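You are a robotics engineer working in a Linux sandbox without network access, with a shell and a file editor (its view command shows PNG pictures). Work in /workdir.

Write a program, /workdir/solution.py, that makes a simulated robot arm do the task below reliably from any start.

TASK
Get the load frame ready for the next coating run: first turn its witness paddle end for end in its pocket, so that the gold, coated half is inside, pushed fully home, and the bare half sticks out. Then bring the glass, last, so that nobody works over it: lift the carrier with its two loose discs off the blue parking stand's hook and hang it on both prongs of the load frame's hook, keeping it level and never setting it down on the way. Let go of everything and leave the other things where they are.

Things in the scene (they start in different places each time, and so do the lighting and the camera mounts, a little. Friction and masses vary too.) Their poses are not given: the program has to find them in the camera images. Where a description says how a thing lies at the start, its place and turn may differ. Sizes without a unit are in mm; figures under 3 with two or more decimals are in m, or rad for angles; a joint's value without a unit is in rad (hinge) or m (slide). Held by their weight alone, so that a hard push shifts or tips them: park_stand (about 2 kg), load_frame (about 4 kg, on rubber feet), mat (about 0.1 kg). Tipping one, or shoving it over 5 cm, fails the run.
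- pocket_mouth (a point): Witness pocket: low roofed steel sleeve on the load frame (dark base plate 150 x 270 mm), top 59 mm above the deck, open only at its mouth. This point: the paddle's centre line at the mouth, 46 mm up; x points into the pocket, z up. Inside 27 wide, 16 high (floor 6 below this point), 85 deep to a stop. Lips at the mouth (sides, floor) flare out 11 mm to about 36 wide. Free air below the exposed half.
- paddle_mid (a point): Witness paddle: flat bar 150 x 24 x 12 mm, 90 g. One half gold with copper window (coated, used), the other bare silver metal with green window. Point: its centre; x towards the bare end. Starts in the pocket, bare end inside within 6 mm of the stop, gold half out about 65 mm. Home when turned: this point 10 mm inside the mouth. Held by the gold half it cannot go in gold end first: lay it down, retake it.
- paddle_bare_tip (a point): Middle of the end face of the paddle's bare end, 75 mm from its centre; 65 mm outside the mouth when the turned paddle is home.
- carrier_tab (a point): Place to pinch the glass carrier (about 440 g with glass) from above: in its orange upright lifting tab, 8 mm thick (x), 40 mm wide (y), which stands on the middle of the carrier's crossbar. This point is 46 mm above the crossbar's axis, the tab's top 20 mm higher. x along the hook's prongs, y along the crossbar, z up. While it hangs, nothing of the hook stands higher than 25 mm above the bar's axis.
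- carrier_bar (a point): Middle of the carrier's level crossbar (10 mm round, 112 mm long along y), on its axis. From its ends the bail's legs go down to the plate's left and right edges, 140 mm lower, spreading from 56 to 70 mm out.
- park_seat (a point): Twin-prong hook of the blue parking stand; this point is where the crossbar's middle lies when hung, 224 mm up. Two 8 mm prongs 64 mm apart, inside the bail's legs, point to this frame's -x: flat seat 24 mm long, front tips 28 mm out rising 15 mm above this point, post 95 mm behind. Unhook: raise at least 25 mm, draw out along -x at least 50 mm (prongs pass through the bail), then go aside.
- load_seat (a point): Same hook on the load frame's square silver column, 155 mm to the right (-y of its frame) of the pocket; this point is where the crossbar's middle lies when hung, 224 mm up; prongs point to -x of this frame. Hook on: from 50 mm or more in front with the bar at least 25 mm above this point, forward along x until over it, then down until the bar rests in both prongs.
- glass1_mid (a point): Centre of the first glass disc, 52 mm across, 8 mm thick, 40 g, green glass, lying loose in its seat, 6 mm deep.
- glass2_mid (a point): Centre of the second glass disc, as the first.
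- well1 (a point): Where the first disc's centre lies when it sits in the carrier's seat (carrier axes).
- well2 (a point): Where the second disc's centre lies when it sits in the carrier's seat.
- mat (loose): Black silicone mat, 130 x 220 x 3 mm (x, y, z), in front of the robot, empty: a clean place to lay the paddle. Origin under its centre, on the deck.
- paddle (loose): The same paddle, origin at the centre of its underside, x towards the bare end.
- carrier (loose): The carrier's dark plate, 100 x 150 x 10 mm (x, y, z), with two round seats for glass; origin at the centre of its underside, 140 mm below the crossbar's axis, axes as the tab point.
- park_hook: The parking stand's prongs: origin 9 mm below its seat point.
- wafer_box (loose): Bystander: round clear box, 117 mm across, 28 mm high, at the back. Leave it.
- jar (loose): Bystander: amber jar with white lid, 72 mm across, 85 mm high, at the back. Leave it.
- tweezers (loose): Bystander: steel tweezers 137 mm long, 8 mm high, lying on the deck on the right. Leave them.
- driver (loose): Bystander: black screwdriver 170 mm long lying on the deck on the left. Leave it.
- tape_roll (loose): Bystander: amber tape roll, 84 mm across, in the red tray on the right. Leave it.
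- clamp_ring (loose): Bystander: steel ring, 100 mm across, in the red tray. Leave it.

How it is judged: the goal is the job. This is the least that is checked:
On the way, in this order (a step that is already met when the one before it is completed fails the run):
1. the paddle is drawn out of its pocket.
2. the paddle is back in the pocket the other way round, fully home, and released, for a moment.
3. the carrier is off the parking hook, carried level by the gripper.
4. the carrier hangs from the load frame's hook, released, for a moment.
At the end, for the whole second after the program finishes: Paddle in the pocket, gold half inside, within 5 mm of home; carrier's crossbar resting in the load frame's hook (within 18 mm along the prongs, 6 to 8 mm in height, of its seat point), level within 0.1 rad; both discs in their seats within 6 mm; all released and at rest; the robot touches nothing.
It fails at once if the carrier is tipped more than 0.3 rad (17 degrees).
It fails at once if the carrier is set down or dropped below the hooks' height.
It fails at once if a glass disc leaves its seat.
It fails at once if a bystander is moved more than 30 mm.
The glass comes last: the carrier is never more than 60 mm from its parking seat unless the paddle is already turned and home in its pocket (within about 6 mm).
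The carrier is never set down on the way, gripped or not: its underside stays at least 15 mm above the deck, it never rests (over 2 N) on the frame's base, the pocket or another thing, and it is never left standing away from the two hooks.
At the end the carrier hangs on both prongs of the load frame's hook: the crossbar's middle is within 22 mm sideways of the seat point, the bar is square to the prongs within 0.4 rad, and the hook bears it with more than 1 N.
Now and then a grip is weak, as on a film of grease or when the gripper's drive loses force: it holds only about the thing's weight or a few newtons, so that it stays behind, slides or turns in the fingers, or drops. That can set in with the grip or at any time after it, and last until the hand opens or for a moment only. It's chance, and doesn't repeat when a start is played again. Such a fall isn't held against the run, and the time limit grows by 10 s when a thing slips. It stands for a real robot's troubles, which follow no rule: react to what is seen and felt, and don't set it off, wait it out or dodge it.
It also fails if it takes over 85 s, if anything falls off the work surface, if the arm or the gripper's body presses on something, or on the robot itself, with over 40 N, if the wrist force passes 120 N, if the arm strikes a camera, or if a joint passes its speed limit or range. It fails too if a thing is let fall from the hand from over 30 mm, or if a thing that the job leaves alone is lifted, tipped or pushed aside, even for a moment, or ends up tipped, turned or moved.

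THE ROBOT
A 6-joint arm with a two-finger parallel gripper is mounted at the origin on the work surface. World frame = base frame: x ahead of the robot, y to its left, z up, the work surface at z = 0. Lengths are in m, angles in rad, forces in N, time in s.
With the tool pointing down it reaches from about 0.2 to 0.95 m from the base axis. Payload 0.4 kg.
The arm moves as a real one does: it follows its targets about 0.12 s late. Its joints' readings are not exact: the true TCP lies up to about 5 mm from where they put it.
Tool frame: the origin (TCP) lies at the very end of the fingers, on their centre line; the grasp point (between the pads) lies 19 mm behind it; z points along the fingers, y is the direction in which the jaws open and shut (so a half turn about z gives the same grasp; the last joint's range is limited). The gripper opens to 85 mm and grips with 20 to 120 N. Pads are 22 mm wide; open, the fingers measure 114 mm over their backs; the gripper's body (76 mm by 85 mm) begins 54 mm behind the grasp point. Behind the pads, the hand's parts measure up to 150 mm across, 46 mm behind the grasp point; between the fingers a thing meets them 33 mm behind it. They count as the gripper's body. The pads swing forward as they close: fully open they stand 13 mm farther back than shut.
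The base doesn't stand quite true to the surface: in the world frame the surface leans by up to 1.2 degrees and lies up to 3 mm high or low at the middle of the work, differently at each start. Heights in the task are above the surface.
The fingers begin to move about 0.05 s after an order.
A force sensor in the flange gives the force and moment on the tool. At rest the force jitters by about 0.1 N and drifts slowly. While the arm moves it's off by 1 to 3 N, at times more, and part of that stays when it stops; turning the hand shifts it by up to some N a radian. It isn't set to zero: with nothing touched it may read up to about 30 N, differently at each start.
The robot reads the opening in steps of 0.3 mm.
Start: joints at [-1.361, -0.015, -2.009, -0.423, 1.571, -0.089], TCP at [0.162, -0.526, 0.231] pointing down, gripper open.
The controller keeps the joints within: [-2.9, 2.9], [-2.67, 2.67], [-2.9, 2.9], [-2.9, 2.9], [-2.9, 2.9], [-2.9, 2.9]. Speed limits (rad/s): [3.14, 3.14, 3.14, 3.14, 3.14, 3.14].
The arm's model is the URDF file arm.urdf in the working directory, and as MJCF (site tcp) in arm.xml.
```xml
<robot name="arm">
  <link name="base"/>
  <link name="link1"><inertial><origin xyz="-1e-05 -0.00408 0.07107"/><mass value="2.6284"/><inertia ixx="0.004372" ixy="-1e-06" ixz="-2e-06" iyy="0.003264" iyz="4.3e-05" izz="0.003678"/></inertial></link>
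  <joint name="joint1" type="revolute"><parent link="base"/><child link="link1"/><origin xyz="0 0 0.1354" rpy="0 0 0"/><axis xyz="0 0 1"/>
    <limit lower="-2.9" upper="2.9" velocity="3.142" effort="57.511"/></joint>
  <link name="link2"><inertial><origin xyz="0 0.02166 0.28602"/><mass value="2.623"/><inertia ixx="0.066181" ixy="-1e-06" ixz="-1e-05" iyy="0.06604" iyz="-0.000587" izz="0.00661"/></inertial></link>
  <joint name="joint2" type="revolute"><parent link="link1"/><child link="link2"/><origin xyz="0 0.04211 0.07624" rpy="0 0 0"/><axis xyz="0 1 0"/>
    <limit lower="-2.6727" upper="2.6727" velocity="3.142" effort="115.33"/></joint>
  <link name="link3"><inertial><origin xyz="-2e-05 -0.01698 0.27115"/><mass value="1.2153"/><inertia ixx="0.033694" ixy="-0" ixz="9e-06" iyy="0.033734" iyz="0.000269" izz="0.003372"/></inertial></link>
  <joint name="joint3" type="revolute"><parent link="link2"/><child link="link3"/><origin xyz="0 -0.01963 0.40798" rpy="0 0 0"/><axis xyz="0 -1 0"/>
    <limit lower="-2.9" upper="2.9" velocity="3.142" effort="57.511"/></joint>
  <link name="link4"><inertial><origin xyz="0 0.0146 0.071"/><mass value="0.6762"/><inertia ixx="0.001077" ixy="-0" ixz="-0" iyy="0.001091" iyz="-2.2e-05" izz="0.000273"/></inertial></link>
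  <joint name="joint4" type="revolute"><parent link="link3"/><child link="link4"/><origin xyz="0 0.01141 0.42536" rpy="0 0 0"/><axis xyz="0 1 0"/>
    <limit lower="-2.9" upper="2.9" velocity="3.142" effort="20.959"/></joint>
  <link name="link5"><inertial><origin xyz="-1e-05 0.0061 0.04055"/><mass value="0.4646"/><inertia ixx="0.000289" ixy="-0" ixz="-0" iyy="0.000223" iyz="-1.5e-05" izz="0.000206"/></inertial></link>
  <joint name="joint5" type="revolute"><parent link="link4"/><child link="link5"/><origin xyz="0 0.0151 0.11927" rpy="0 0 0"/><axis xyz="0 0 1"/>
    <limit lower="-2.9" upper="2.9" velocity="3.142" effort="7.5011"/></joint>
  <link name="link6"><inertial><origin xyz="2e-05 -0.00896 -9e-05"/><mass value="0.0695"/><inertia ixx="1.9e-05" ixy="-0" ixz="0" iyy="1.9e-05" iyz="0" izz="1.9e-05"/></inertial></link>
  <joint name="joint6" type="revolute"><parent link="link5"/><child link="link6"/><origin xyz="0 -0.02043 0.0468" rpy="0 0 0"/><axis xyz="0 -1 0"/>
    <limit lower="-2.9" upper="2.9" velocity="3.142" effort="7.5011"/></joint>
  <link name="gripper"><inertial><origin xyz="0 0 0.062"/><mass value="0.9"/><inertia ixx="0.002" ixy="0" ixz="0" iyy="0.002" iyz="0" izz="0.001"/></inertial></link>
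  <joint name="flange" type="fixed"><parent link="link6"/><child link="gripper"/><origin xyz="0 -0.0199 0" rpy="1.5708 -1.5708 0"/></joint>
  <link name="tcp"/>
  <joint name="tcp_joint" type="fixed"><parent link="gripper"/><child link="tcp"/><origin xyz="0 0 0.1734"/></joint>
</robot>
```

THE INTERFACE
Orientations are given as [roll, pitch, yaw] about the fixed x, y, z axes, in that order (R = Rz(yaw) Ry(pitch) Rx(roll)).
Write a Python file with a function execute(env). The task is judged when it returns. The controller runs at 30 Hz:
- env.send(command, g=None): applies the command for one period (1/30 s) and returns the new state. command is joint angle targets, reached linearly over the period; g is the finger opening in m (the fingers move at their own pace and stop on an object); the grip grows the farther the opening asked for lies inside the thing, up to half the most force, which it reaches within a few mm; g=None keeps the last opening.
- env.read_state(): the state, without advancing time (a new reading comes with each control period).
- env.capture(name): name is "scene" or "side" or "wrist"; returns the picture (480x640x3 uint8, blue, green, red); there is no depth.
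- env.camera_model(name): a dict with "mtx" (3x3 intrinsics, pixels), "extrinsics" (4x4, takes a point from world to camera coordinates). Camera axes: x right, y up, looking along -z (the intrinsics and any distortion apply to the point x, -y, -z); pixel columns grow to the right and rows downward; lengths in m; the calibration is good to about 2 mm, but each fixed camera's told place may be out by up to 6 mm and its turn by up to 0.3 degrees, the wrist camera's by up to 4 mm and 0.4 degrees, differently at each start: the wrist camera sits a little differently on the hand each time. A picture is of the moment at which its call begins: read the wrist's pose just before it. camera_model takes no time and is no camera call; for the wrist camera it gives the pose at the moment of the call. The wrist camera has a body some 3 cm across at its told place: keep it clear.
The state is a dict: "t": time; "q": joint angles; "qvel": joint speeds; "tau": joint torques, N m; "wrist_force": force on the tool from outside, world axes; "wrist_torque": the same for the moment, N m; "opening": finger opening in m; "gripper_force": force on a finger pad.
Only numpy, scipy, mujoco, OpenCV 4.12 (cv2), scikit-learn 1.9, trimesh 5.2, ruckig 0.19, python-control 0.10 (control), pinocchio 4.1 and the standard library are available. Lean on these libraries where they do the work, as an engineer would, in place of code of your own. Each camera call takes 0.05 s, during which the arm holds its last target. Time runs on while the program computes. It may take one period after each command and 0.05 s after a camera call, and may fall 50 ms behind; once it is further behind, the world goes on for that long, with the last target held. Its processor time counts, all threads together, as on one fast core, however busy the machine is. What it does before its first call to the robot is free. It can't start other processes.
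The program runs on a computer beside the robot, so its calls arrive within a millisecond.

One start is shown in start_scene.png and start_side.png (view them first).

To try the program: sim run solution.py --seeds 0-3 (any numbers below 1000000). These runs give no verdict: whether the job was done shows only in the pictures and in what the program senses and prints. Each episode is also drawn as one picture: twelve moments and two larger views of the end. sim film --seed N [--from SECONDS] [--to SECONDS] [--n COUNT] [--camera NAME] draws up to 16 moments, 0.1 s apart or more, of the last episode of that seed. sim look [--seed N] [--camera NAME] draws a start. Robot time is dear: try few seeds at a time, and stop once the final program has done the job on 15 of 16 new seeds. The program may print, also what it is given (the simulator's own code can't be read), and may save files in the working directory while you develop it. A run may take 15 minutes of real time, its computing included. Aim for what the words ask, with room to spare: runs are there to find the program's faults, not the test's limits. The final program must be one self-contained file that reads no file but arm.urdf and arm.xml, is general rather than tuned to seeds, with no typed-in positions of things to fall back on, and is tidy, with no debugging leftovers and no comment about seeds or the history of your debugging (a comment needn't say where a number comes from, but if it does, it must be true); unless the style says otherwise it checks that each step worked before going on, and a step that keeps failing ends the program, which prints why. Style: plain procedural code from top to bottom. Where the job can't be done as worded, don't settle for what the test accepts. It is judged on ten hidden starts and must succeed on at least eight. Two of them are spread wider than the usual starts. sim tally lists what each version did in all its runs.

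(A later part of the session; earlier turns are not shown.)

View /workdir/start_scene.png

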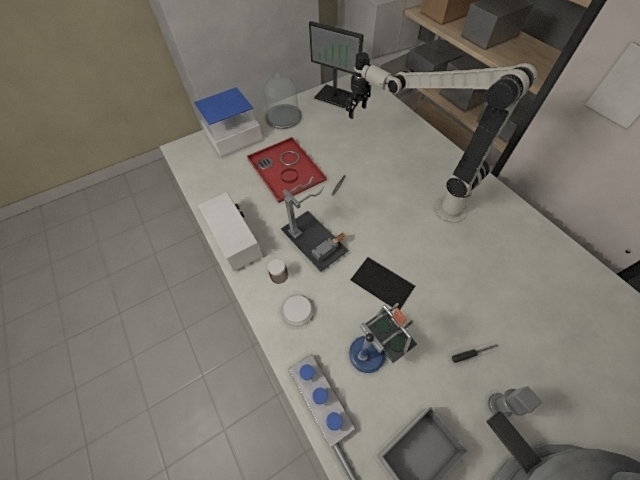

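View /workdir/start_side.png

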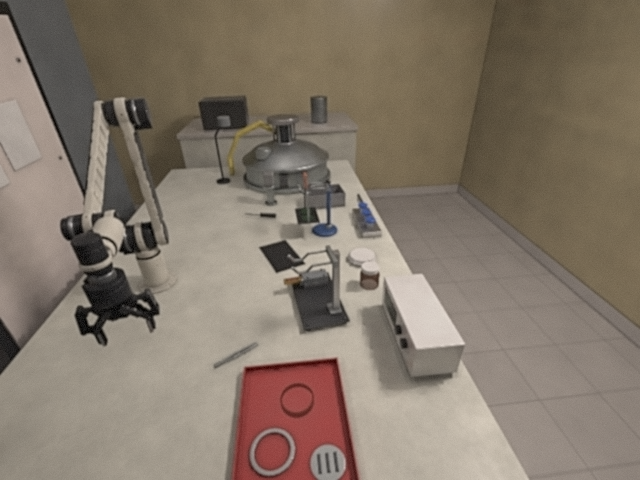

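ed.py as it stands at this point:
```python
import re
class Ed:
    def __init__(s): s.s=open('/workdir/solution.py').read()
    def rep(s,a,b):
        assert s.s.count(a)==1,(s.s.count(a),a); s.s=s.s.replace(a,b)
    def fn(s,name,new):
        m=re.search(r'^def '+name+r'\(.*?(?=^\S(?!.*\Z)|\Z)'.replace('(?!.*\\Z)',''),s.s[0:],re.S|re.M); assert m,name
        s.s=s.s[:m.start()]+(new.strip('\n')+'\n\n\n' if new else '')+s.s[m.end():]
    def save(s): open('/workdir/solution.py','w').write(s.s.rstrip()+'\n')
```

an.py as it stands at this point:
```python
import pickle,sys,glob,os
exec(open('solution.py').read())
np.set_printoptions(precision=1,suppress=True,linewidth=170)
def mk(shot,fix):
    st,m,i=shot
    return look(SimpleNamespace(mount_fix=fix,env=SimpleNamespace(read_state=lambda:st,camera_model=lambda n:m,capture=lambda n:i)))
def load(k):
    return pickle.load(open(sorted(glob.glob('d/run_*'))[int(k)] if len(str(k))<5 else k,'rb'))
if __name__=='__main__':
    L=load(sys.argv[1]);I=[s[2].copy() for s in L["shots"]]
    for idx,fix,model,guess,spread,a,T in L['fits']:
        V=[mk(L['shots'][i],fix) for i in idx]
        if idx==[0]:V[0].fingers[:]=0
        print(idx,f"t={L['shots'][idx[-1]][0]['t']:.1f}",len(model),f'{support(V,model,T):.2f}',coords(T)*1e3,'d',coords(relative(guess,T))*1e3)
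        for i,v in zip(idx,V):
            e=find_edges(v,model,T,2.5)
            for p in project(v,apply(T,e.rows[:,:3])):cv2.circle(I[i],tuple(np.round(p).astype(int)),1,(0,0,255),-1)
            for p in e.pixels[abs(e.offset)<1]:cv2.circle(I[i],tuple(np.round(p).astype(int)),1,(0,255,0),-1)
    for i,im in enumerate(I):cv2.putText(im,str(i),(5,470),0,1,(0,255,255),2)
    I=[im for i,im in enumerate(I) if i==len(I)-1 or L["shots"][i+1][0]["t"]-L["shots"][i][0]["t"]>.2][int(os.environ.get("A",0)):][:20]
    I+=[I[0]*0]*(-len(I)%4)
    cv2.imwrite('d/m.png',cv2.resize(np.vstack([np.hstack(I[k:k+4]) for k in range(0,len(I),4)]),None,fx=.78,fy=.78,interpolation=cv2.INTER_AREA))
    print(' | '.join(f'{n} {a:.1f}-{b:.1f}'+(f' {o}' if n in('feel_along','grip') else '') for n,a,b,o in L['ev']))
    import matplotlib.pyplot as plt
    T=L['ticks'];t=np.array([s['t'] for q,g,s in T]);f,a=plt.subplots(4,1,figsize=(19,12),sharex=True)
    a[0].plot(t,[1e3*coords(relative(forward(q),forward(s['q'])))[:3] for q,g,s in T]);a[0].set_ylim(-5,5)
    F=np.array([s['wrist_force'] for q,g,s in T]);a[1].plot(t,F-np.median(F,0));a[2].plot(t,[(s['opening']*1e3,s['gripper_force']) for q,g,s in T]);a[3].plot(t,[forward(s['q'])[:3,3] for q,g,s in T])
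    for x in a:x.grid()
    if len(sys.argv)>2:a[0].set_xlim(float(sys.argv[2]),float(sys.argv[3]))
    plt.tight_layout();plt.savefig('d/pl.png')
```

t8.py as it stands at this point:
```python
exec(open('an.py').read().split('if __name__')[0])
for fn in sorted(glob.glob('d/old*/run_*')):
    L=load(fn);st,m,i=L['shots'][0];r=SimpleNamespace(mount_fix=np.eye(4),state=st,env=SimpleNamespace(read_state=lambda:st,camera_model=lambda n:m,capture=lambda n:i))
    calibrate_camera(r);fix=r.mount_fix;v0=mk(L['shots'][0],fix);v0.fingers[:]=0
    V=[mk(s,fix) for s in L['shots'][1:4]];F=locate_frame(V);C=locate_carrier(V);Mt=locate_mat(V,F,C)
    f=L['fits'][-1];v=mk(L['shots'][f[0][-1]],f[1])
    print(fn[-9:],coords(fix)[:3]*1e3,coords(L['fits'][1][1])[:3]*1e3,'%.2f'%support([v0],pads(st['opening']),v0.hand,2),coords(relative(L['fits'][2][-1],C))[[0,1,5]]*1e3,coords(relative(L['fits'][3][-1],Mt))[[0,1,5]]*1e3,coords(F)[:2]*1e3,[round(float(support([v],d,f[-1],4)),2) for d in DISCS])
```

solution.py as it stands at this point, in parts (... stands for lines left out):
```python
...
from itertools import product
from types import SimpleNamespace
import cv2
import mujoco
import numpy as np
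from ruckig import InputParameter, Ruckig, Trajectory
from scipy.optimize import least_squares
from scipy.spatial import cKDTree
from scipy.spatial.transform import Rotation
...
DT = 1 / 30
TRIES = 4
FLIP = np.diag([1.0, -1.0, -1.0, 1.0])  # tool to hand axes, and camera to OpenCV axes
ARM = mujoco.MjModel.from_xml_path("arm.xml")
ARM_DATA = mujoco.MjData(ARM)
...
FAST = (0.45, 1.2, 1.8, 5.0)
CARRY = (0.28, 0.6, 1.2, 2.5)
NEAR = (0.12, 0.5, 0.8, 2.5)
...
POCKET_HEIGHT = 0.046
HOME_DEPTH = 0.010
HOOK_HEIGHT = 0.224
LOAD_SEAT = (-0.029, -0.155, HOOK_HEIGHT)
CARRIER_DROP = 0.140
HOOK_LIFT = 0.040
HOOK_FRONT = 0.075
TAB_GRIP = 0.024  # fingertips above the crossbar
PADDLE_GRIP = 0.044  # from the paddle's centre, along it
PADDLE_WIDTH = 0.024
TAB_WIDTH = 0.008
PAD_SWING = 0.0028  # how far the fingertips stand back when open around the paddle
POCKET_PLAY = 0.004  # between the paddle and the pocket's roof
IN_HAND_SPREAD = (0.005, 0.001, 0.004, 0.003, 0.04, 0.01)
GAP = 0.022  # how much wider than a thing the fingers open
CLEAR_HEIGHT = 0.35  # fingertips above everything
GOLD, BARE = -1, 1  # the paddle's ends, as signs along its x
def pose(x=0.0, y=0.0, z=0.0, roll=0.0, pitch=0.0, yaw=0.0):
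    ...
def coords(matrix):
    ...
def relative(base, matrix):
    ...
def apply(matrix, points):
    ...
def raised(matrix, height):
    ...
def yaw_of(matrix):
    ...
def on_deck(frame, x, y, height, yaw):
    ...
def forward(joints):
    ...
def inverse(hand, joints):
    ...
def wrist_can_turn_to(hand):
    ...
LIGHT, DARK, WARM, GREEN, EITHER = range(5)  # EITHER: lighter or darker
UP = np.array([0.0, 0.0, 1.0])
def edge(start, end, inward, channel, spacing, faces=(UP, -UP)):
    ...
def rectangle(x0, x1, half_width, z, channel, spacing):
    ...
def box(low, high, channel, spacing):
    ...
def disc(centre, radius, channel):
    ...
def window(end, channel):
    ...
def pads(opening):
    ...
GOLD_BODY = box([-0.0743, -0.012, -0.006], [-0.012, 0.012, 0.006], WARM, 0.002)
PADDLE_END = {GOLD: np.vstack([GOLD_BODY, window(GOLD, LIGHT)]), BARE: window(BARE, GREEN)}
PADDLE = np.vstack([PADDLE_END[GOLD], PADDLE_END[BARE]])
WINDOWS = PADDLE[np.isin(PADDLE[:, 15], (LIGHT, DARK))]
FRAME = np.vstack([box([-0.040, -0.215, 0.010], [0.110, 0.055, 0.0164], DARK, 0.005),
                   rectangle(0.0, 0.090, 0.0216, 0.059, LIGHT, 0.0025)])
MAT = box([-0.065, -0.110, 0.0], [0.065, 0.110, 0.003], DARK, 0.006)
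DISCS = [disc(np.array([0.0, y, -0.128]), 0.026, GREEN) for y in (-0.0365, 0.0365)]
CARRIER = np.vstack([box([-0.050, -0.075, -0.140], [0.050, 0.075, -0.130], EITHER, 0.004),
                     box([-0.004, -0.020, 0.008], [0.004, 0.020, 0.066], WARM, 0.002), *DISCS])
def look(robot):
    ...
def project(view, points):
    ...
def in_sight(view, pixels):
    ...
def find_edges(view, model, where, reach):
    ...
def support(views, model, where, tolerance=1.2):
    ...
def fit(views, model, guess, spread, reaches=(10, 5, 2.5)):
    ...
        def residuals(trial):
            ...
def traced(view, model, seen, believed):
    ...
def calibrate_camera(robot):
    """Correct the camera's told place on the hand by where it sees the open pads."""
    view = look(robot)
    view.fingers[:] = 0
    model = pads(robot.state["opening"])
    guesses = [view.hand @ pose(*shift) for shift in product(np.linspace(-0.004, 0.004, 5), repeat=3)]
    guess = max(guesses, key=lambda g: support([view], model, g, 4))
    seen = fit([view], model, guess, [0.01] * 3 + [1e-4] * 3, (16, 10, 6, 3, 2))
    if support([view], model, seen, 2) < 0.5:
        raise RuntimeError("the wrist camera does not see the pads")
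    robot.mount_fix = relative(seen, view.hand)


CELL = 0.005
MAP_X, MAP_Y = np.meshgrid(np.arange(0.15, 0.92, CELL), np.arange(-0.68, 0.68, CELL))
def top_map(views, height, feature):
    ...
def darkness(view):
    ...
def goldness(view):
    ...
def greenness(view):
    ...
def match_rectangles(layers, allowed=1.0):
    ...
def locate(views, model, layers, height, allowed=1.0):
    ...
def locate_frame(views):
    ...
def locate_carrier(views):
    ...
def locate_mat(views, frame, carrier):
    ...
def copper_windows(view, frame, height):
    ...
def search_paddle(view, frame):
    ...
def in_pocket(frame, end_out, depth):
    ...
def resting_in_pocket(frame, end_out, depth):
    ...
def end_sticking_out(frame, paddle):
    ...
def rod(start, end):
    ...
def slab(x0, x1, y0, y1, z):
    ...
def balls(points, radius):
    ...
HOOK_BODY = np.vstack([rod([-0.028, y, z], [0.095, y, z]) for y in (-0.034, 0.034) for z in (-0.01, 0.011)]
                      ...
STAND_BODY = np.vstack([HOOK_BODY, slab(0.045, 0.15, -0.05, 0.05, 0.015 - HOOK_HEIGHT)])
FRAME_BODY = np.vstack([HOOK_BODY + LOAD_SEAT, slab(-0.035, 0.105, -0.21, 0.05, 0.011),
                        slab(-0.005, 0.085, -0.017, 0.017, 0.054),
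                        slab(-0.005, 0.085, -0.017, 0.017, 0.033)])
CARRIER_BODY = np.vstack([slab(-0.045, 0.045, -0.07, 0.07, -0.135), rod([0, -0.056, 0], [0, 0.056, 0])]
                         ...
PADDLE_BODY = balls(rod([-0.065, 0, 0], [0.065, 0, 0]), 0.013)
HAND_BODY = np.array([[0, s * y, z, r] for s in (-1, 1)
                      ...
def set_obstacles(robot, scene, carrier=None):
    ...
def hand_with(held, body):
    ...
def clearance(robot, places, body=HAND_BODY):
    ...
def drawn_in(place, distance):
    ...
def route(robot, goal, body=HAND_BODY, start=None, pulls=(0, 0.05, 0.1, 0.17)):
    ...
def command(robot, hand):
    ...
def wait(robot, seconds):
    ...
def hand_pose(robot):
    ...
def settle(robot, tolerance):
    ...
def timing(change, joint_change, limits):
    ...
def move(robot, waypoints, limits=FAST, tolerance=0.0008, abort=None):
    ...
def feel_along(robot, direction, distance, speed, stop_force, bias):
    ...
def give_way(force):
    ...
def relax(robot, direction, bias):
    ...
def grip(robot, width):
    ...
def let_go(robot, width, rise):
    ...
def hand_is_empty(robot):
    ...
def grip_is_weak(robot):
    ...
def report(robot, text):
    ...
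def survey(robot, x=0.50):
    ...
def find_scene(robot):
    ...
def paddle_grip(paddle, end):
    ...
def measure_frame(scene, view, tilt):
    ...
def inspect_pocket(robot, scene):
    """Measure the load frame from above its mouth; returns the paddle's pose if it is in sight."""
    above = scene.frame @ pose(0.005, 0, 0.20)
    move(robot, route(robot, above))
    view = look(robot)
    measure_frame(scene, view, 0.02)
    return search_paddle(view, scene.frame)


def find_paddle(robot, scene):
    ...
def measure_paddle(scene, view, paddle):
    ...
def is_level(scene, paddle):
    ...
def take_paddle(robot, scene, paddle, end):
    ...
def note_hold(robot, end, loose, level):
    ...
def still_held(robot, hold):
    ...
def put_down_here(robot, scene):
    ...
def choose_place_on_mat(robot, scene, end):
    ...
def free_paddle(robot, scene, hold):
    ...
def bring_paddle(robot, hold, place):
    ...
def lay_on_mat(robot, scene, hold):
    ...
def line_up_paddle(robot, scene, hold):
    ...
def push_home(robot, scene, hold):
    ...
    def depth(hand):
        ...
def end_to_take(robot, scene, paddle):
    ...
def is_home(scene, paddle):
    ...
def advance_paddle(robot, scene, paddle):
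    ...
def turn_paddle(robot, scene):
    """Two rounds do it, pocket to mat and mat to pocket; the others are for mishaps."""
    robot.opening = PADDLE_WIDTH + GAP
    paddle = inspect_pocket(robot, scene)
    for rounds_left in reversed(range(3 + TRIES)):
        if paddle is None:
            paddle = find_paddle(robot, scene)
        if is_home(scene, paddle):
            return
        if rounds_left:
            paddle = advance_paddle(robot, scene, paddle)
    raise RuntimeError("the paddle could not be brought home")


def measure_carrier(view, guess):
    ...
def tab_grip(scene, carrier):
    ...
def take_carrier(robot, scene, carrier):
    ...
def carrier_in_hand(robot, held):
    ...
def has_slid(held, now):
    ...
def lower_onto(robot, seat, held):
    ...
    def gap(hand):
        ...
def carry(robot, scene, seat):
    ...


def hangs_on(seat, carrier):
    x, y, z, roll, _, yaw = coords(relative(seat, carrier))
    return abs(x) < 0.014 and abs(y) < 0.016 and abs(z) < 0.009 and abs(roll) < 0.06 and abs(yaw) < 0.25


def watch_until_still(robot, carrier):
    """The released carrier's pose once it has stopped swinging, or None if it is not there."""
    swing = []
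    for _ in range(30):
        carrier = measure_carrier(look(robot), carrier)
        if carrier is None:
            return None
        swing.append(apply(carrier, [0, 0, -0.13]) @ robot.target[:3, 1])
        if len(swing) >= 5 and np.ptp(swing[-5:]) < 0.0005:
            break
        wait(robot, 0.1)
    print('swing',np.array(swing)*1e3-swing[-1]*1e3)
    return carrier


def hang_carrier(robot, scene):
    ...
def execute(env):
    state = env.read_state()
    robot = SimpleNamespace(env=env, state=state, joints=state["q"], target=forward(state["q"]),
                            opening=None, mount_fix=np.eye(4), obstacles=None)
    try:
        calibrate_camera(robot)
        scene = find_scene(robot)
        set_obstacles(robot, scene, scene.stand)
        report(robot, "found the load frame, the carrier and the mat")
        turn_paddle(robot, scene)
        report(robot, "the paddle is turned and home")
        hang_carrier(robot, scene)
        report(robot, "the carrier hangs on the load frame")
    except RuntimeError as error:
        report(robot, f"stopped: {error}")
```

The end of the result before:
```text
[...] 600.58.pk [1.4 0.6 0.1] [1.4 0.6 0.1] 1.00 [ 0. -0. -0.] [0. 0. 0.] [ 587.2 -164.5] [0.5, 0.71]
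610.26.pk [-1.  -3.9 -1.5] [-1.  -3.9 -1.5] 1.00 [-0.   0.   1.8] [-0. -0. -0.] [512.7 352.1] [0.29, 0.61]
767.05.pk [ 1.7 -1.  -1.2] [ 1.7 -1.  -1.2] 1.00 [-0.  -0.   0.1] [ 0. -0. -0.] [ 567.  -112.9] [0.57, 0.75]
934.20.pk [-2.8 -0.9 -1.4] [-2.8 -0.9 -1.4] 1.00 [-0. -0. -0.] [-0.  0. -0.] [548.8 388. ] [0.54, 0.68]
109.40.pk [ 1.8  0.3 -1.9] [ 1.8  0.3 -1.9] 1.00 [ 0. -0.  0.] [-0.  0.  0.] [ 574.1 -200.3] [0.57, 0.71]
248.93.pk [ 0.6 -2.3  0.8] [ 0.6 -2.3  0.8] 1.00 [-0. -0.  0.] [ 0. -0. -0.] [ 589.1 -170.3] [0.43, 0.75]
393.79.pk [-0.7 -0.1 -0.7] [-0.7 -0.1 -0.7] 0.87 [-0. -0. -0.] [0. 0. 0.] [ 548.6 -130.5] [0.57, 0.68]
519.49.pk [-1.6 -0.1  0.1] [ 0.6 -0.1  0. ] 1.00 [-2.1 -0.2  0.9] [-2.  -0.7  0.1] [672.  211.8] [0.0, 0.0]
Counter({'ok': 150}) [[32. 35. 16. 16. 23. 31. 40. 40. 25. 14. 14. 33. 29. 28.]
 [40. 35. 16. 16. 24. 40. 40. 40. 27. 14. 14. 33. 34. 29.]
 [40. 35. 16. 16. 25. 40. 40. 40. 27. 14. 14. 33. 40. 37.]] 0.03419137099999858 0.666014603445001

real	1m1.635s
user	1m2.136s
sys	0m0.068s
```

```bash
cd /workdir; python - <<'E'
from ed import Ed
import re
e=Ed()
e.s=re.sub(r"^ *print\('.*\n","",e.s,flags=re.M)
e.rep('''            view = look(robot)
            if min(support([view], glass, carrier, 4) for glass in DISCS) < 0.3:
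                raise RuntimeError("a glass disc is not in its seat")
            return
''','''            if not discs_are_seated(look(robot), carrier):
                raise RuntimeError("a glass disc is not in its seat")
            offset = 1000 * coords(relative(seat, carrier))[:3]
            report(robot, f"the carrier hangs on the load frame, {offset.round(1)} mm from the seat")
            return
''')
e.rep('''        report(robot, "the carrier hangs on the load frame")\n''','')
e.rep('''        report(robot, "the paddle is turned and home")\n''','')
e.rep('''        if is_home(scene, paddle):
            return
''','''        short = HOME_DEPTH - coords(relative(scene.frame, paddle))[0]
        if end_sticking_out(scene.frame, paddle) == BARE and short < 0.002:
            report(robot, f"the paddle is turned and home, within {1000 * abs(short):.1f} mm")
            return
''')
e.fn('is_home','')
e.rep("def watch_until_still(",'''def discs_are_seated(view, carrier):
    """True if the carrier shows green just inside the rim of both seats, where not hidden."""
    green = greenness(view)
    for glass in DISCS:
        pixels = project(view, apply(carrier, glass[:, :3] + 0.005 * glass[:, 6:9]))
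        column, row = pixels[in_sight(view, pixels)].astype(int).T
        if np.sum(green[row, column] > 0.05) < 0.35 * len(glass):
            return False
    return True


def watch_until_still(''')
e.save()
E
cat > t9.py <<'E'
exec(open('an.py').read().split('if __name__')[0])
for fn in sorted(glob.glob('d/old*/run_*')):
    L=load(fn);f=L['fits'][-1];v=mk(L['shots'][f[0][-1]],f[1]);g=greenness(v);o=[]
    for d in DISCS:
        p=project(v,apply(f[-1],d[:,:3]+.005*d[:,6:9]));c,r=p[in_sight(v,p)].astype(int).T;o.append(int((g[r,c]>.05).sum()))
    print(o,discs_are_seated(v,f[-1]),end='; ')
E
python t9.py; awk 'length>105' solution.py; python -m pyflakes solution.py; sed -n '/^# -* motion/,$p' solution.py
```

```text
[16, 21] True; [15, 21] True; [16, 23] True; [15, 23] True; [17, 23] True; [12, 21] True; [14, 22] True; [17, 23] True; [13, 22] True; [15, 23] True; [15, 23] True; [15, 23] True; [17, 24] True; [14, 23] True; [13, 22] True; [16, 22] True; [12, 21] True; [15, 24] True; [12, 21] True; [14, 21] True; [16, 25] True; [14, 20] True; [0, 0] False; HOOK_BODY = np.vstack([rod([-0.028, y, z], [0.095, y, z]) for y in (-0.034, 0.034) for z in (-0.01, 0.011)]
    for x, y, heading, skew in product((-0.015, -0.035, -0.003), (0, -0.025, 0.025), (-1, 1), (0, -0.3, 0.3)):
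# ---------------------------------------------------------------- motion

def command(robot, hand):
    joints = inverse(hand, robot.joints)
    if np.any(np.abs(joints) > ARM.jnt_range[:, 1]):
        raise RuntimeError(f"a joint would leave its range at {hand[:3, 3].round(3)}")
    robot.target, robot.joints = hand, joints
    robot.state = robot.env.send(joints, robot.opening)


def wait(robot, seconds):
    """Hold still, and return the mean wrist force meanwhile."""
    forces = []
    for _ in range(round(seconds / DT)):
        command(robot, robot.target)
        forces.append(robot.state["wrist_force"])
    return np.mean(forces, axis=0)


def hand_pose(robot):
    return forward(robot.state["q"])


def settle(robot, tolerance):
    for _ in range(24):
        command(robot, robot.target)
        error = coords(relative(robot.target, hand_pose(robot)))
        if np.linalg.norm(error * [1, 1, 1, 0.15, 0.15, 0.15]) < tolerance:
            break


def timing(change, joint_change, limits):
    """A jerk-limited run from 0 to 1 for one straight leg."""
    speed, acceleration, turn_speed, turn_acceleration = limits
    length, turn = np.linalg.norm(change[:3]), np.linalg.norm(change[3:])
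    top_acceleration = 1 / max(length / acceleration, turn / turn_acceleration, 1e-3)
    request, run = InputParameter(1), Trajectory(1)
    request.current_position, request.target_position = [0.0], [1.0]
    request.max_velocity = [1 / max(length / speed, turn / turn_speed, joint_change / 1.9, 1e-2)]
    request.max_acceleration, request.max_jerk = [top_acceleration], [8 * top_acceleration]
    Ruckig(1).calculate(request, run)
    return run


def move(robot, waypoints, limits=FAST, tolerance=0.0008, abort=None):
    """Go through the waypoints in straight legs with rounded corners; False if aborted."""
    places = [coords(hand) for hand in (robot.target, *waypoints)]
    legs, end, joints = [], 0.0, robot.joints
    for start, goal in zip(places, places[1:]):
        before = joints
        for place in np.linspace(start, goal, 4)[1:]:
            joints = inverse(pose(*place), joints)
        run = timing(goal - start, np.abs(joints - before).max(), limits)
        begin = max(end - min(0.3, run.duration / 2), end / 2)
        legs.append((begin, run, goal - start))
        end = begin + run.duration
    for t in np.arange(DT, end + DT, DT):
        travel = sum(change * run.at_time(np.clip(t - begin, 0, run.duration))[0][0]
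                     for begin, run, change in legs)
        command(robot, pose(*places[0] + travel))
        if abort is not None and abort(robot):
            return False
    settle(robot, tolerance)
    return True


def feel_along(robot, direction, distance, speed, stop_force, bias):
    """Creep along a direction, giving way sideways; True if something stops the hand."""
    travelled, pace, force = 0.0, 0.0, np.zeros(3)
    for _ in range(round((distance / speed + 4) / DT)):
        force += 0.6 * (robot.state["wrist_force"] - bias - force)
        if -force @ direction > stop_force:
            return True
        if hand_is_empty(robot):
            break
        sideways = force - (force @ direction) * direction
        excess = sideways * max(1 - 3.0 / (np.linalg.norm(sideways) + 1e-6), 0)
        left = distance - travelled
        if left <= 0:
            break
        pace = min(pace + 0.4 * DT, speed / (1 + np.linalg.norm(excess) / 3), np.sqrt(0.6 * left))
        step = min(pace * DT, left)
        travelled += step
        command(robot, pose(*direction * step + give_way(excess)) @ robot.target)
    return False


def give_way(force):
    return np.clip(0.0005 * force, -0.008, 0.008) * DT


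def relax(robot, direction, bias):
    """Take back the target along a direction until the hand only just presses that way."""
    for _ in range(10):
        pressing = -(robot.state["wrist_force"] - bias) @ direction
        if pressing < 3:
            break
        command(robot, pose(*give_way(-2 * pressing * direction)) @ robot.target)


def grip(robot, width):
    """Close on a thing, centring on it by feel; True if it is firmly between the pads."""
    bias = wait(robot, 0.1)
    jaws = robot.target[:3, 1]
    robot.opening = 0.0
    for tick in range(30):
        push = (robot.state["wrist_force"] - bias) @ jaws
        excess = push - np.clip(push, -2, 2)
        command(robot, pose(*give_way(excess * jaws)) @ robot.target)
        if tick > 12 and abs(excess) < 1 and robot.state["gripper_force"] > 30:
            break
    return abs(robot.state["opening"] - width) < 0.004 and not grip_is_weak(robot)


def let_go(robot, width, rise):
    """Open the fingers and rise clear of the thing."""
    robot.opening = width + GAP
    for _ in range(25):
        command(robot, robot.target)
        if robot.state["opening"] > robot.opening - 0.002:
            break
    move(robot, [raised(robot.target, rise)], CARRY, tolerance=0.004)


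def hand_is_empty(robot):
    return robot.state["opening"] < 0.004


def grip_is_weak(robot):
    return hand_is_empty(robot) or robot.state["gripper_force"] < 25


def report(robot, text):
    print(f"{robot.state['t']:5.1f} s  {text}")


# ---------------------------------------------------------------- the job

def survey(robot, x=0.50):
    """Pictures from high above the right, the middle and the left of the work area."""
    views, path = [], [raised(robot.target, max(CLEAR_HEIGHT - robot.target[2, 3], 0.01))]
    for y in np.sign(robot.target[1, 3] + 1e-9) * np.array([0.27, 0.0, -0.27]):
        move(robot, path + [pose(x, y, 0.53, pitch=-0.3)], tolerance=0.003)
        views.append(look(robot))
        path = []
    return views


def find_scene(robot):
    """The load frame, the parking stand (by the carrier on it) and the mat."""
    views = []
    for x in (0.50, 0.40, 0.60):
        views += survey(robot, x)
        try:
            frame, stand = locate_frame(views), locate_carrier(views)
            return SimpleNamespace(frame=frame, stand=stand, mat=locate_mat(views, frame, stand))
        except RuntimeError as error:
            report(robot, error)
    raise RuntimeError("three surveys did not show everything")


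def paddle_grip(paddle, end):
    """The hand's pose on one end of the paddle, with the camera looking along the rest of it."""
    return paddle @ pose(end * PADDLE_GRIP, 0, -0.004, yaw=np.pi * (end == BARE))


def measure_frame(scene, view, tilt):
    """Refine the load frame's pose from one picture; `tilt` is how far its lean may change."""
    scene.frame = fit([view], FRAME, scene.frame, [0.01, 0.01, 0.01, tilt, tilt, 0.05], (10, 6, 3, 2))
    if support([view], FRAME, scene.frame, 1.5) < 0.4:
        raise RuntimeError("cannot make out the pocket")


def inspect_pocket(robot, scene):
    """Measure the load frame from above its mouth; returns the paddle's pose if it is in sight."""
    above = scene.frame @ pose(0.005, 0, 0.20)
    move(robot, route(robot, above))
    view = look(robot)
    measure_frame(scene, view, 0.02)
    return search_paddle(view, scene.frame)


def find_paddle(robot, scene):
    """Look for the paddle from above where the hand last had it, then over a wider area."""
    x, y = robot.target[:2, 3]
    spots = [(x, y), scene.mat[:2, 3], apply(scene.frame, [-0.1, 0, 0])[:2]]
    robot.opening = PADDLE_WIDTH + GAP
    for x, y in spots:
        move(robot, route(robot, pose(x - 0.03, y, CLEAR_HEIGHT, pitch=-0.3)), tolerance=0.002)
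        paddle = search_paddle(look(robot), scene.frame)
        if paddle is not None and end_sticking_out(scene.frame, paddle) is not None:
            paddle = inspect_pocket(robot, scene)
        if paddle is not None:
            return paddle
    raise RuntimeError("cannot find the paddle")


def measure_paddle(scene, view, paddle):
    """The paddle's pose from close above, or None if it is not there."""
    end = end_sticking_out(scene.frame, paddle)
    if end is not None:
        measure_frame(scene, view, 0.002)
        model = PADDLE_END[end]
        paddle = resting_in_pocket(scene.frame, end, coords(relative(scene.frame, paddle))[0])
    else:
        model = PADDLE
        free = fit([view], model, paddle, [0.01, 0.01, 0.005, 0.005, 0.15, 0.05], (14, 10, 6, 4, 2))
        if not is_level(scene, free):
            return free if support([view], model, free, 2) > 0.45 else None
        height = coords(relative(scene.frame, paddle))[2]
        paddle = on_deck(scene.frame, *free[:2, 3], height, yaw_of(free))
    paddle = fit([view], model, paddle, [0.01, 0.01, 1e-4, 1e-4, 1e-4, 0.05], (12, 6, 4, 2))
    return paddle if support([view], model, paddle, 2) > 0.45 else None


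def is_level(scene, paddle):
    return abs(paddle[:3, 0] @ scene.frame[:3, 2]) < 0.06


def take_paddle(robot, scene, paddle, end):
    """Hover over one end, measure the paddle again and grip it; returns the hold, or None."""
    loose = end_sticking_out(scene.frame, paddle) is None
    robot.opening = PADDLE_WIDTH + GAP
    move(robot, route(robot, raised(paddle_grip(paddle, end), 0.04)))
    paddle = measure_paddle(scene, look(robot), paddle)
    if paddle is None:
        report(robot, "the paddle is not where it was expected")
        return None
    hand = paddle_grip(paddle, end)
    path = [raised(hand, 0.02), hand]
    if loose:
        move(robot, [raised(hand, 0.02), raised(hand, 0.003)], NEAR)
        if not feel_along(robot, -UP, 0.028, 0.010, 4, wait(robot, 0.1)):
            raise RuntimeError("the fingers do not meet the surface beside the paddle")
        if is_level(scene, paddle):
            hand[2, 3] = hand_pose(robot)[2, 3] + PAD_SWING + 0.002
        else:
            hand[2, 3] = max(hand_pose(robot)[2, 3] + PAD_SWING + 0.001, hand[2, 3] - 0.003)
        path = [hand]
    move(robot, path, NEAR, tolerance=0.0006)
    if not grip(robot, PADDLE_WIDTH):
        report(robot, "no firm grip on the paddle")
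        let_go(robot, PADDLE_WIDTH, 0.038)
        return None
    return note_hold(robot, end, loose, is_level(scene, paddle))


def note_hold(robot, end, loose, level):
    """The gripped paddle's pose in the hand, and its windows as the camera now sees them."""
    view = look(robot)
    model = WINDOWS if loose else WINDOWS[WINDOWS[:, 0] * end > 0]
    paddle = view.hand @ np.linalg.inv(paddle_grip(np.eye(4), end))
    give = 1e-4 if level else 0.005
    paddle = fit([view], model, paddle, [0.005, 0.002, give, 1e-4, 1e-4, 0.015], (10, 6, 3))
    seen = fit([view], model, paddle, IN_HAND_SPREAD, (6, 3, 2))
    return SimpleNamespace(pose=relative(view.hand, paddle), marks=traced(view, model, seen, paddle),
                           whole=loose, end=end, level=level)


def still_held(robot, hold):
    """Check the paddle against its look when gripped; a small slip is taken into the hold."""
    if grip_is_weak(robot):
        return False
    view = look(robot)
    expected = view.hand @ hold.pose
    paddle = fit([view], hold.marks, expected, IN_HAND_SPREAD, (10, 6, 3, 2))
    shift = relative(expected, paddle)
    points = np.array([[hold.end * PADDLE_GRIP, 0, 0], [-hold.end * 0.075, 0, 0]])
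    at_pads, at_tip = np.linalg.norm(apply(shift, points) - points, axis=1)
    if support([view], hold.marks, paddle) < 0.6 or at_pads > 0.006 or at_tip > 0.018:
        return False
    if at_tip > 0.0025:
        report(robot, f"the paddle's tip has moved {1000 * at_tip:.0f} mm in the hand")
        hold.pose = hold.pose @ shift
    if not hold.whole:
        seen = fit([view], WINDOWS, paddle, IN_HAND_SPREAD, (6, 3, 2))
        hold.marks, hold.whole = traced(view, WINDOWS, seen, view.hand @ hold.pose), True
    return True


def put_down_here(robot, scene):
    """Lower a paddle that has slipped in the fingers until it bears, and let go of it."""
    report(robot, "the paddle slipped")
    bias = wait(robot, 0.2)
    height = coords(relative(scene.frame, robot.target))[2]
    feel_along(robot, -UP, max(height - 0.007, 0), 0.025, 6, bias)
    let_go(robot, PADDLE_WIDTH, 0.038)


def choose_place_on_mat(robot, scene, end):
    """The place on the mat that leaves the hand most room at both ends of the paddle."""
    best, best_score = None, -np.inf
    for x, y, heading, skew in product((-0.015, -0.035, -0.003), (0, -0.025, 0.025), (-1, 1), (0, -0.3, 0.3)):
        paddle = scene.mat @ pose(x, y, 0.009, yaw=heading * np.pi / 2 + skew)
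        if abs(x) + 0.075 * abs(np.sin(skew)) + 0.012 > 0.06:
            continue
        hands = [raised(paddle_grip(paddle, e), z) for e in (end, BARE) for z in (0, 0.04)]
        if all(wrist_can_turn_to(hand) for hand in hands):
            score = clearance(robot, [coords(hand) for hand in hands])
            score -= 0.05 * np.hypot(x + 0.015, y) + 0.005 * abs(skew)
            if score > best_score:
                best, best_score = paddle, score
    if best_score < 0:
        raise RuntimeError("there is no room for the hand over the mat")
    return on_deck(scene.frame, *best[:2, 3], 0.009, yaw_of(best))


def free_paddle(robot, scene, hold):
    """Draw the gripped paddle out of the pocket, or lift it; True if it came along."""
    paddle = robot.target @ hold.pose
    depth, _, height = coords(relative(scene.frame, paddle))[:3]
    if end_sticking_out(scene.frame, paddle) is None:
        move(robot, [raised(robot.target, max(0.044 - height, 0.015))], NEAR, 0.002, grip_is_weak)
    else:
        bias = wait(robot, 0.1)
        move(robot, [raised(robot.target, POCKET_PLAY / 2)], NEAR, tolerance=0.003)
        if feel_along(robot, -scene.frame[:3, 0], depth + 0.125, 0.07, 20, bias):
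            raise RuntimeError("the paddle is stuck in the pocket")
        settle(robot, 0.002)
    return still_held(robot, hold)


def bring_paddle(robot, hold, place):
    """Carry the paddle to a place, turning it well in front of everything; True if still held."""
    body = hand_with(hold.pose, PADDLE_BODY)
    path = route(robot, place @ np.linalg.inv(hold.pose), body, pulls=(0.04, 0.08, 0.12, 0.17))
    return move(robot, path, CARRY, 0.002, grip_is_weak) and still_held(robot, hold)


def lay_on_mat(robot, scene, hold):
    """Lay the held paddle on the mat; returns where it lies, or None if it slipped."""
    place = choose_place_on_mat(robot, scene, hold.end)
    if not bring_paddle(robot, hold, raised(place, 0.035)):
        put_down_here(robot, scene)
        return None
    move(robot, [raised(place @ np.linalg.inv(hold.pose), 0.010)], NEAR, 0.0015, hand_is_empty)
    bias = wait(robot, 0.1)
    touched = feel_along(robot, -UP, 0.024, 0.010, 3.5, bias)
    place[2, 3] = (hand_pose(robot) @ hold.pose)[2, 3]
    relax(robot, -UP, bias)
    let_go(robot, PADDLE_WIDTH, 0.038)
    report(robot, "the paddle lies on the mat" if touched else "the mat was not felt")
    return place if touched else None


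def line_up_paddle(robot, scene, hold):
    """Bring the gold tip just in front of the lips; True if the paddle is still held."""
    if not bring_paddle(robot, hold, in_pocket(scene.frame, BARE, -0.125)):
        return False
    ready = in_pocket(scene.frame, BARE, -0.093) @ np.linalg.inv(hold.pose)
    return move(robot, [ready @ pose(-0.02), ready], NEAR, 0.0005, grip_is_weak)


def push_home(robot, scene, hold):
    """Slide the held paddle in to the stop and let go; False if it had to be drawn back."""
    def depth(hand):
        return coords(relative(scene.frame, hand @ hold.pose))[0]

    inward, bias = scene.frame[:3, 0], wait(robot, 0.15)
    stages = ((-0.068, 0.025, 7), (HOME_DEPTH - 0.005, 0.05, 10), (HOME_DEPTH + 0.005, 0.008, 6))
    for goal, speed, force in stages:
        left = goal - depth(robot.target)
        if left > 0 and feel_along(robot, inward, left, speed, force, bias):
            break
    relax(robot, inward, bias)
    reached = depth(hand_pose(robot))
    if reached < -0.03:
        report(robot, f"the paddle stopped {1000 * (HOME_DEPTH - reached):.0f} mm short of home")
        feel_along(robot, -inward, reached + 0.125, 0.07, 20, bias)
        settle(robot, 0.002)
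        return False
    let_go(robot, PADDLE_WIDTH, 0.038)
    return True


def end_to_take(robot, scene, paddle):
    """The end that sticks out of the pocket; of a loose paddle the bare end if there is room."""
    out = end_sticking_out(scene.frame, paddle)
    if out is not None:
        return out
    for room, end in product((0.006, -0.002), (BARE, GOLD)):
        hands = [raised(paddle_grip(paddle, end), z) for z in (0, 0.04)]
        if wrist_can_turn_to(hands[0]) and clearance(robot, [coords(h) for h in hands]) > room:
            return end
    raise RuntimeError("the paddle lies where the hand cannot take it")


def advance_paddle(robot, scene, paddle):
    """Bring the paddle one stage nearer home; returns its pose after that, if known."""
    end = end_to_take(robot, scene, paddle)
    already_turned = end_sticking_out(scene.frame, paddle) == BARE
    hold = take_paddle(robot, scene, paddle, end)
    if hold is None:
        return None
    if already_turned:
        depth = coords(relative(scene.frame, robot.target @ hold.pose))[0]
        centred = in_pocket(scene.frame, BARE, depth) @ np.linalg.inv(hold.pose)
        move(robot, [centred], NEAR, tolerance=0.002)
        held = insert = True
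    else:
        held = free_paddle(robot, scene, hold)
        insert = held and end == BARE and hold.level
        if insert:
            held = line_up_paddle(robot, scene, hold)
    if held and insert:
        if push_home(robot, scene, hold):
            return inspect_pocket(robot, scene)
        held = still_held(robot, hold)
    if held:
        return lay_on_mat(robot, scene, hold)
    put_down_here(robot, scene)
    return None


def turn_paddle(robot, scene):
    """Two rounds do it, pocket to mat and mat to pocket; the others are for mishaps."""
    robot.opening = PADDLE_WIDTH + GAP
    paddle = inspect_pocket(robot, scene)
    for rounds_left in reversed(range(3 + TRIES)):
        if paddle is None:
            paddle = find_paddle(robot, scene)
        short = HOME_DEPTH - coords(relative(scene.frame, paddle))[0]
        if end_sticking_out(scene.frame, paddle) == BARE and short < 0.002:
            report(robot, f"the paddle is turned and home, within {1000 * abs(short):.1f} mm")
            return
        if rounds_left:
            paddle = advance_paddle(robot, scene, paddle)
    raise RuntimeError("the paddle could not be brought home")


def measure_carrier(view, guess):
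    """The carrier's pose near a guess, or None if it is not there."""
    carrier = fit([view], CARRIER, guess, [0.01, 0.01, 0.01, 0.03, 0.03, 0.05], (12, 8, 4, 2))
    return carrier if support([view], CARRIER, carrier, 1.5) > 0.45 else None


def tab_grip(scene, carrier):
    """The upright hand's pose on the tab, with the jaws along the prongs."""
    hand = on_deck(scene.frame, 0, 0, 0, yaw_of(carrier) + np.pi / 2)
    hand[:3, 3] = apply(carrier, [0, 0, TAB_GRIP])
    return hand


def take_carrier(robot, scene, carrier):
    """Measure the carrier twice on the way down and pinch its tab; True if the grip is firm."""
    robot.opening = TAB_WIDTH + GAP + 0.008
    for height in (0.10, 0.055):
        move(robot, route(robot, raised(tab_grip(scene, carrier), height)))
        carrier = measure_carrier(look(robot), carrier)
        if carrier is None:
            report(robot, "the carrier is not where it was expected")
            return False
    hand = tab_grip(scene, carrier)
    move(robot, [raised(hand, 0.045), hand], NEAR, tolerance=0.0005)
    return grip(robot, TAB_WIDTH)


def carrier_in_hand(robot, held):
    """The carrier's pose in the hand, as the camera sees it or else as last known."""
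    view = look(robot)
    guesses = [view.hand @ held @ pose(z=-drop) for drop in np.arange(0, 0.046, 0.005)]
    carrier = measure_carrier(view, max(guesses, key=lambda g: support([view], CARRIER, g, 2.5)))
    return held if carrier is None else relative(view.hand, carrier)


def has_slid(held, now):
    shift = coords(relative(held, now))
    return np.linalg.norm(shift[:3]) > 0.005 or np.abs(shift[3:5]).max() > 0.06


def lower_onto(robot, seat, held):
    """Lower the carrier from above a seat until the seat bears it."""
    def gap(hand):
        return (hand @ held)[2, 3] - seat[2, 3]

    bias = wait(robot, 0.15)
    for goal, speed, force in ((0.007, 0.05, 7), (-0.009, 0.010, 4.5)):
        left = gap(robot.target) - goal
        if left > 0 and feel_along(robot, -UP, left, speed, force, bias):
            return
    if not hand_is_empty(robot):
        held = carrier_in_hand(robot, held)
        if gap(hand_pose(robot)) < -0.007:
            raise RuntimeError("the hook does not bear the carrier")


def carry(robot, scene, seat):
    """Lift the pinched carrier off and lower it on the seat; returns where it should now be."""
    pinched = pose(z=-TAB_GRIP, yaw=-np.pi / 2)
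    start = hand_pose(robot) @ pinched
    firm = move(robot, [raised(robot.target, HOOK_LIFT)], NEAR, 0.002, grip_is_weak)
    held = carrier_in_hand(robot, pinched)
    if not firm or grip_is_weak(robot) or has_slid(pinched, held):
        report(robot, "the carrier slipped while being lifted")
        lower_onto(robot, start, held)
        return start
    hooked = start[2, 3] > HOOK_HEIGHT - 0.04
    out = pose(*-HOOK_FRONT * hooked * start[:3, 0]) @ robot.target
    front = seat @ pose(-HOOK_FRONT, 0, HOOK_LIFT)
    body = hand_with(held, balls(CARRIER_BODY[::2], 0.008))
    path = [out] + route(robot, front @ np.linalg.inv(held), body, out)
    if not move(robot, path, CARRY, 0.003, hand_is_empty):
        report(robot, "the carrier was lost on the way")
        return None
    path, now = [], carrier_in_hand(robot, held)
    if has_slid(held, now):
        report(robot, "the carrier slid on the way")
        path, held = [front @ np.linalg.inv(now)], now
    over = raised(seat, HOOK_LIFT) @ np.linalg.inv(held)
    if move(robot, path + [over], NEAR, 0.002, hand_is_empty):
        lower_onto(robot, seat, held)
    return seat


def hangs_on(seat, carrier):
    x, y, z, roll, _, yaw = coords(relative(seat, carrier))
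    return abs(x) < 0.014 and abs(y) < 0.016 and abs(z) < 0.009 and abs(roll) < 0.06 and abs(yaw) < 0.25


def discs_are_seated(view, carrier):
    """True if the carrier shows green just inside the rim of both seats, where not hidden."""
    green = greenness(view)
    for glass in DISCS:
        pixels = project(view, apply(carrier, glass[:, :3] + 0.005 * glass[:, 6:9]))
        column, row = pixels[in_sight(view, pixels)].astype(int).T
        if np.sum(green[row, column] > 0.05) < 0.35 * len(glass):
            return False
    return True


def watch_until_still(robot, carrier):
    """The released carrier's pose once it has stopped swinging, or None if it is not there."""
    swing = []
    for _ in range(30):
        carrier = measure_carrier(look(robot), carrier)
        if carrier is None:
            return None
        swing.append(apply(carrier, [0, 0, -0.13]) @ robot.target[:3, 1])
        if len(swing) >= 5 and np.ptp(swing[-5:]) < 0.0005:
            break
        wait(robot, 0.1)
    return carrier


def hang_carrier(robot, scene):
    seat, carrier = scene.frame @ pose(*LOAD_SEAT), scene.stand
    for _ in range(TRIES):
        set_obstacles(robot, scene, carrier)
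        if take_carrier(robot, scene, carrier):
            set_obstacles(robot, scene)
            carrier = carry(robot, scene, seat)
        let_go(robot, TAB_WIDTH, 0.075)
        if carrier is not None:
            carrier = watch_until_still(robot, carrier)
        if carrier is None:
            carrier = locate_carrier(survey(robot))
        if hangs_on(seat, carrier):
            if not discs_are_seated(look(robot), carrier):
                raise RuntimeError("a glass disc is not in its seat")
            offset = 1000 * coords(relative(seat, carrier))[:3]
            report(robot, f"the carrier hangs on the load frame, {offset.round(1)} mm from the seat")
            return
    raise RuntimeError("the carrier could not be hung on the load frame")


def execute(env):
    state = env.read_state()
    robot = SimpleNamespace(env=env, state=state, joints=state["q"], target=forward(state["q"]),
                            opening=None, mount_fix=np.eye(4), obstacles=None)
    try:
        calibrate_camera(robot)
        scene = find_scene(robot)
        set_obstacles(robot, scene, scene.stand)
        report(robot, "found the load frame, the carrier and the mat")
        turn_paddle(robot, scene)
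        hang_carrier(robot, scene)
    except RuntimeError as error:
        report(robot, f"stopped: {error}")
```

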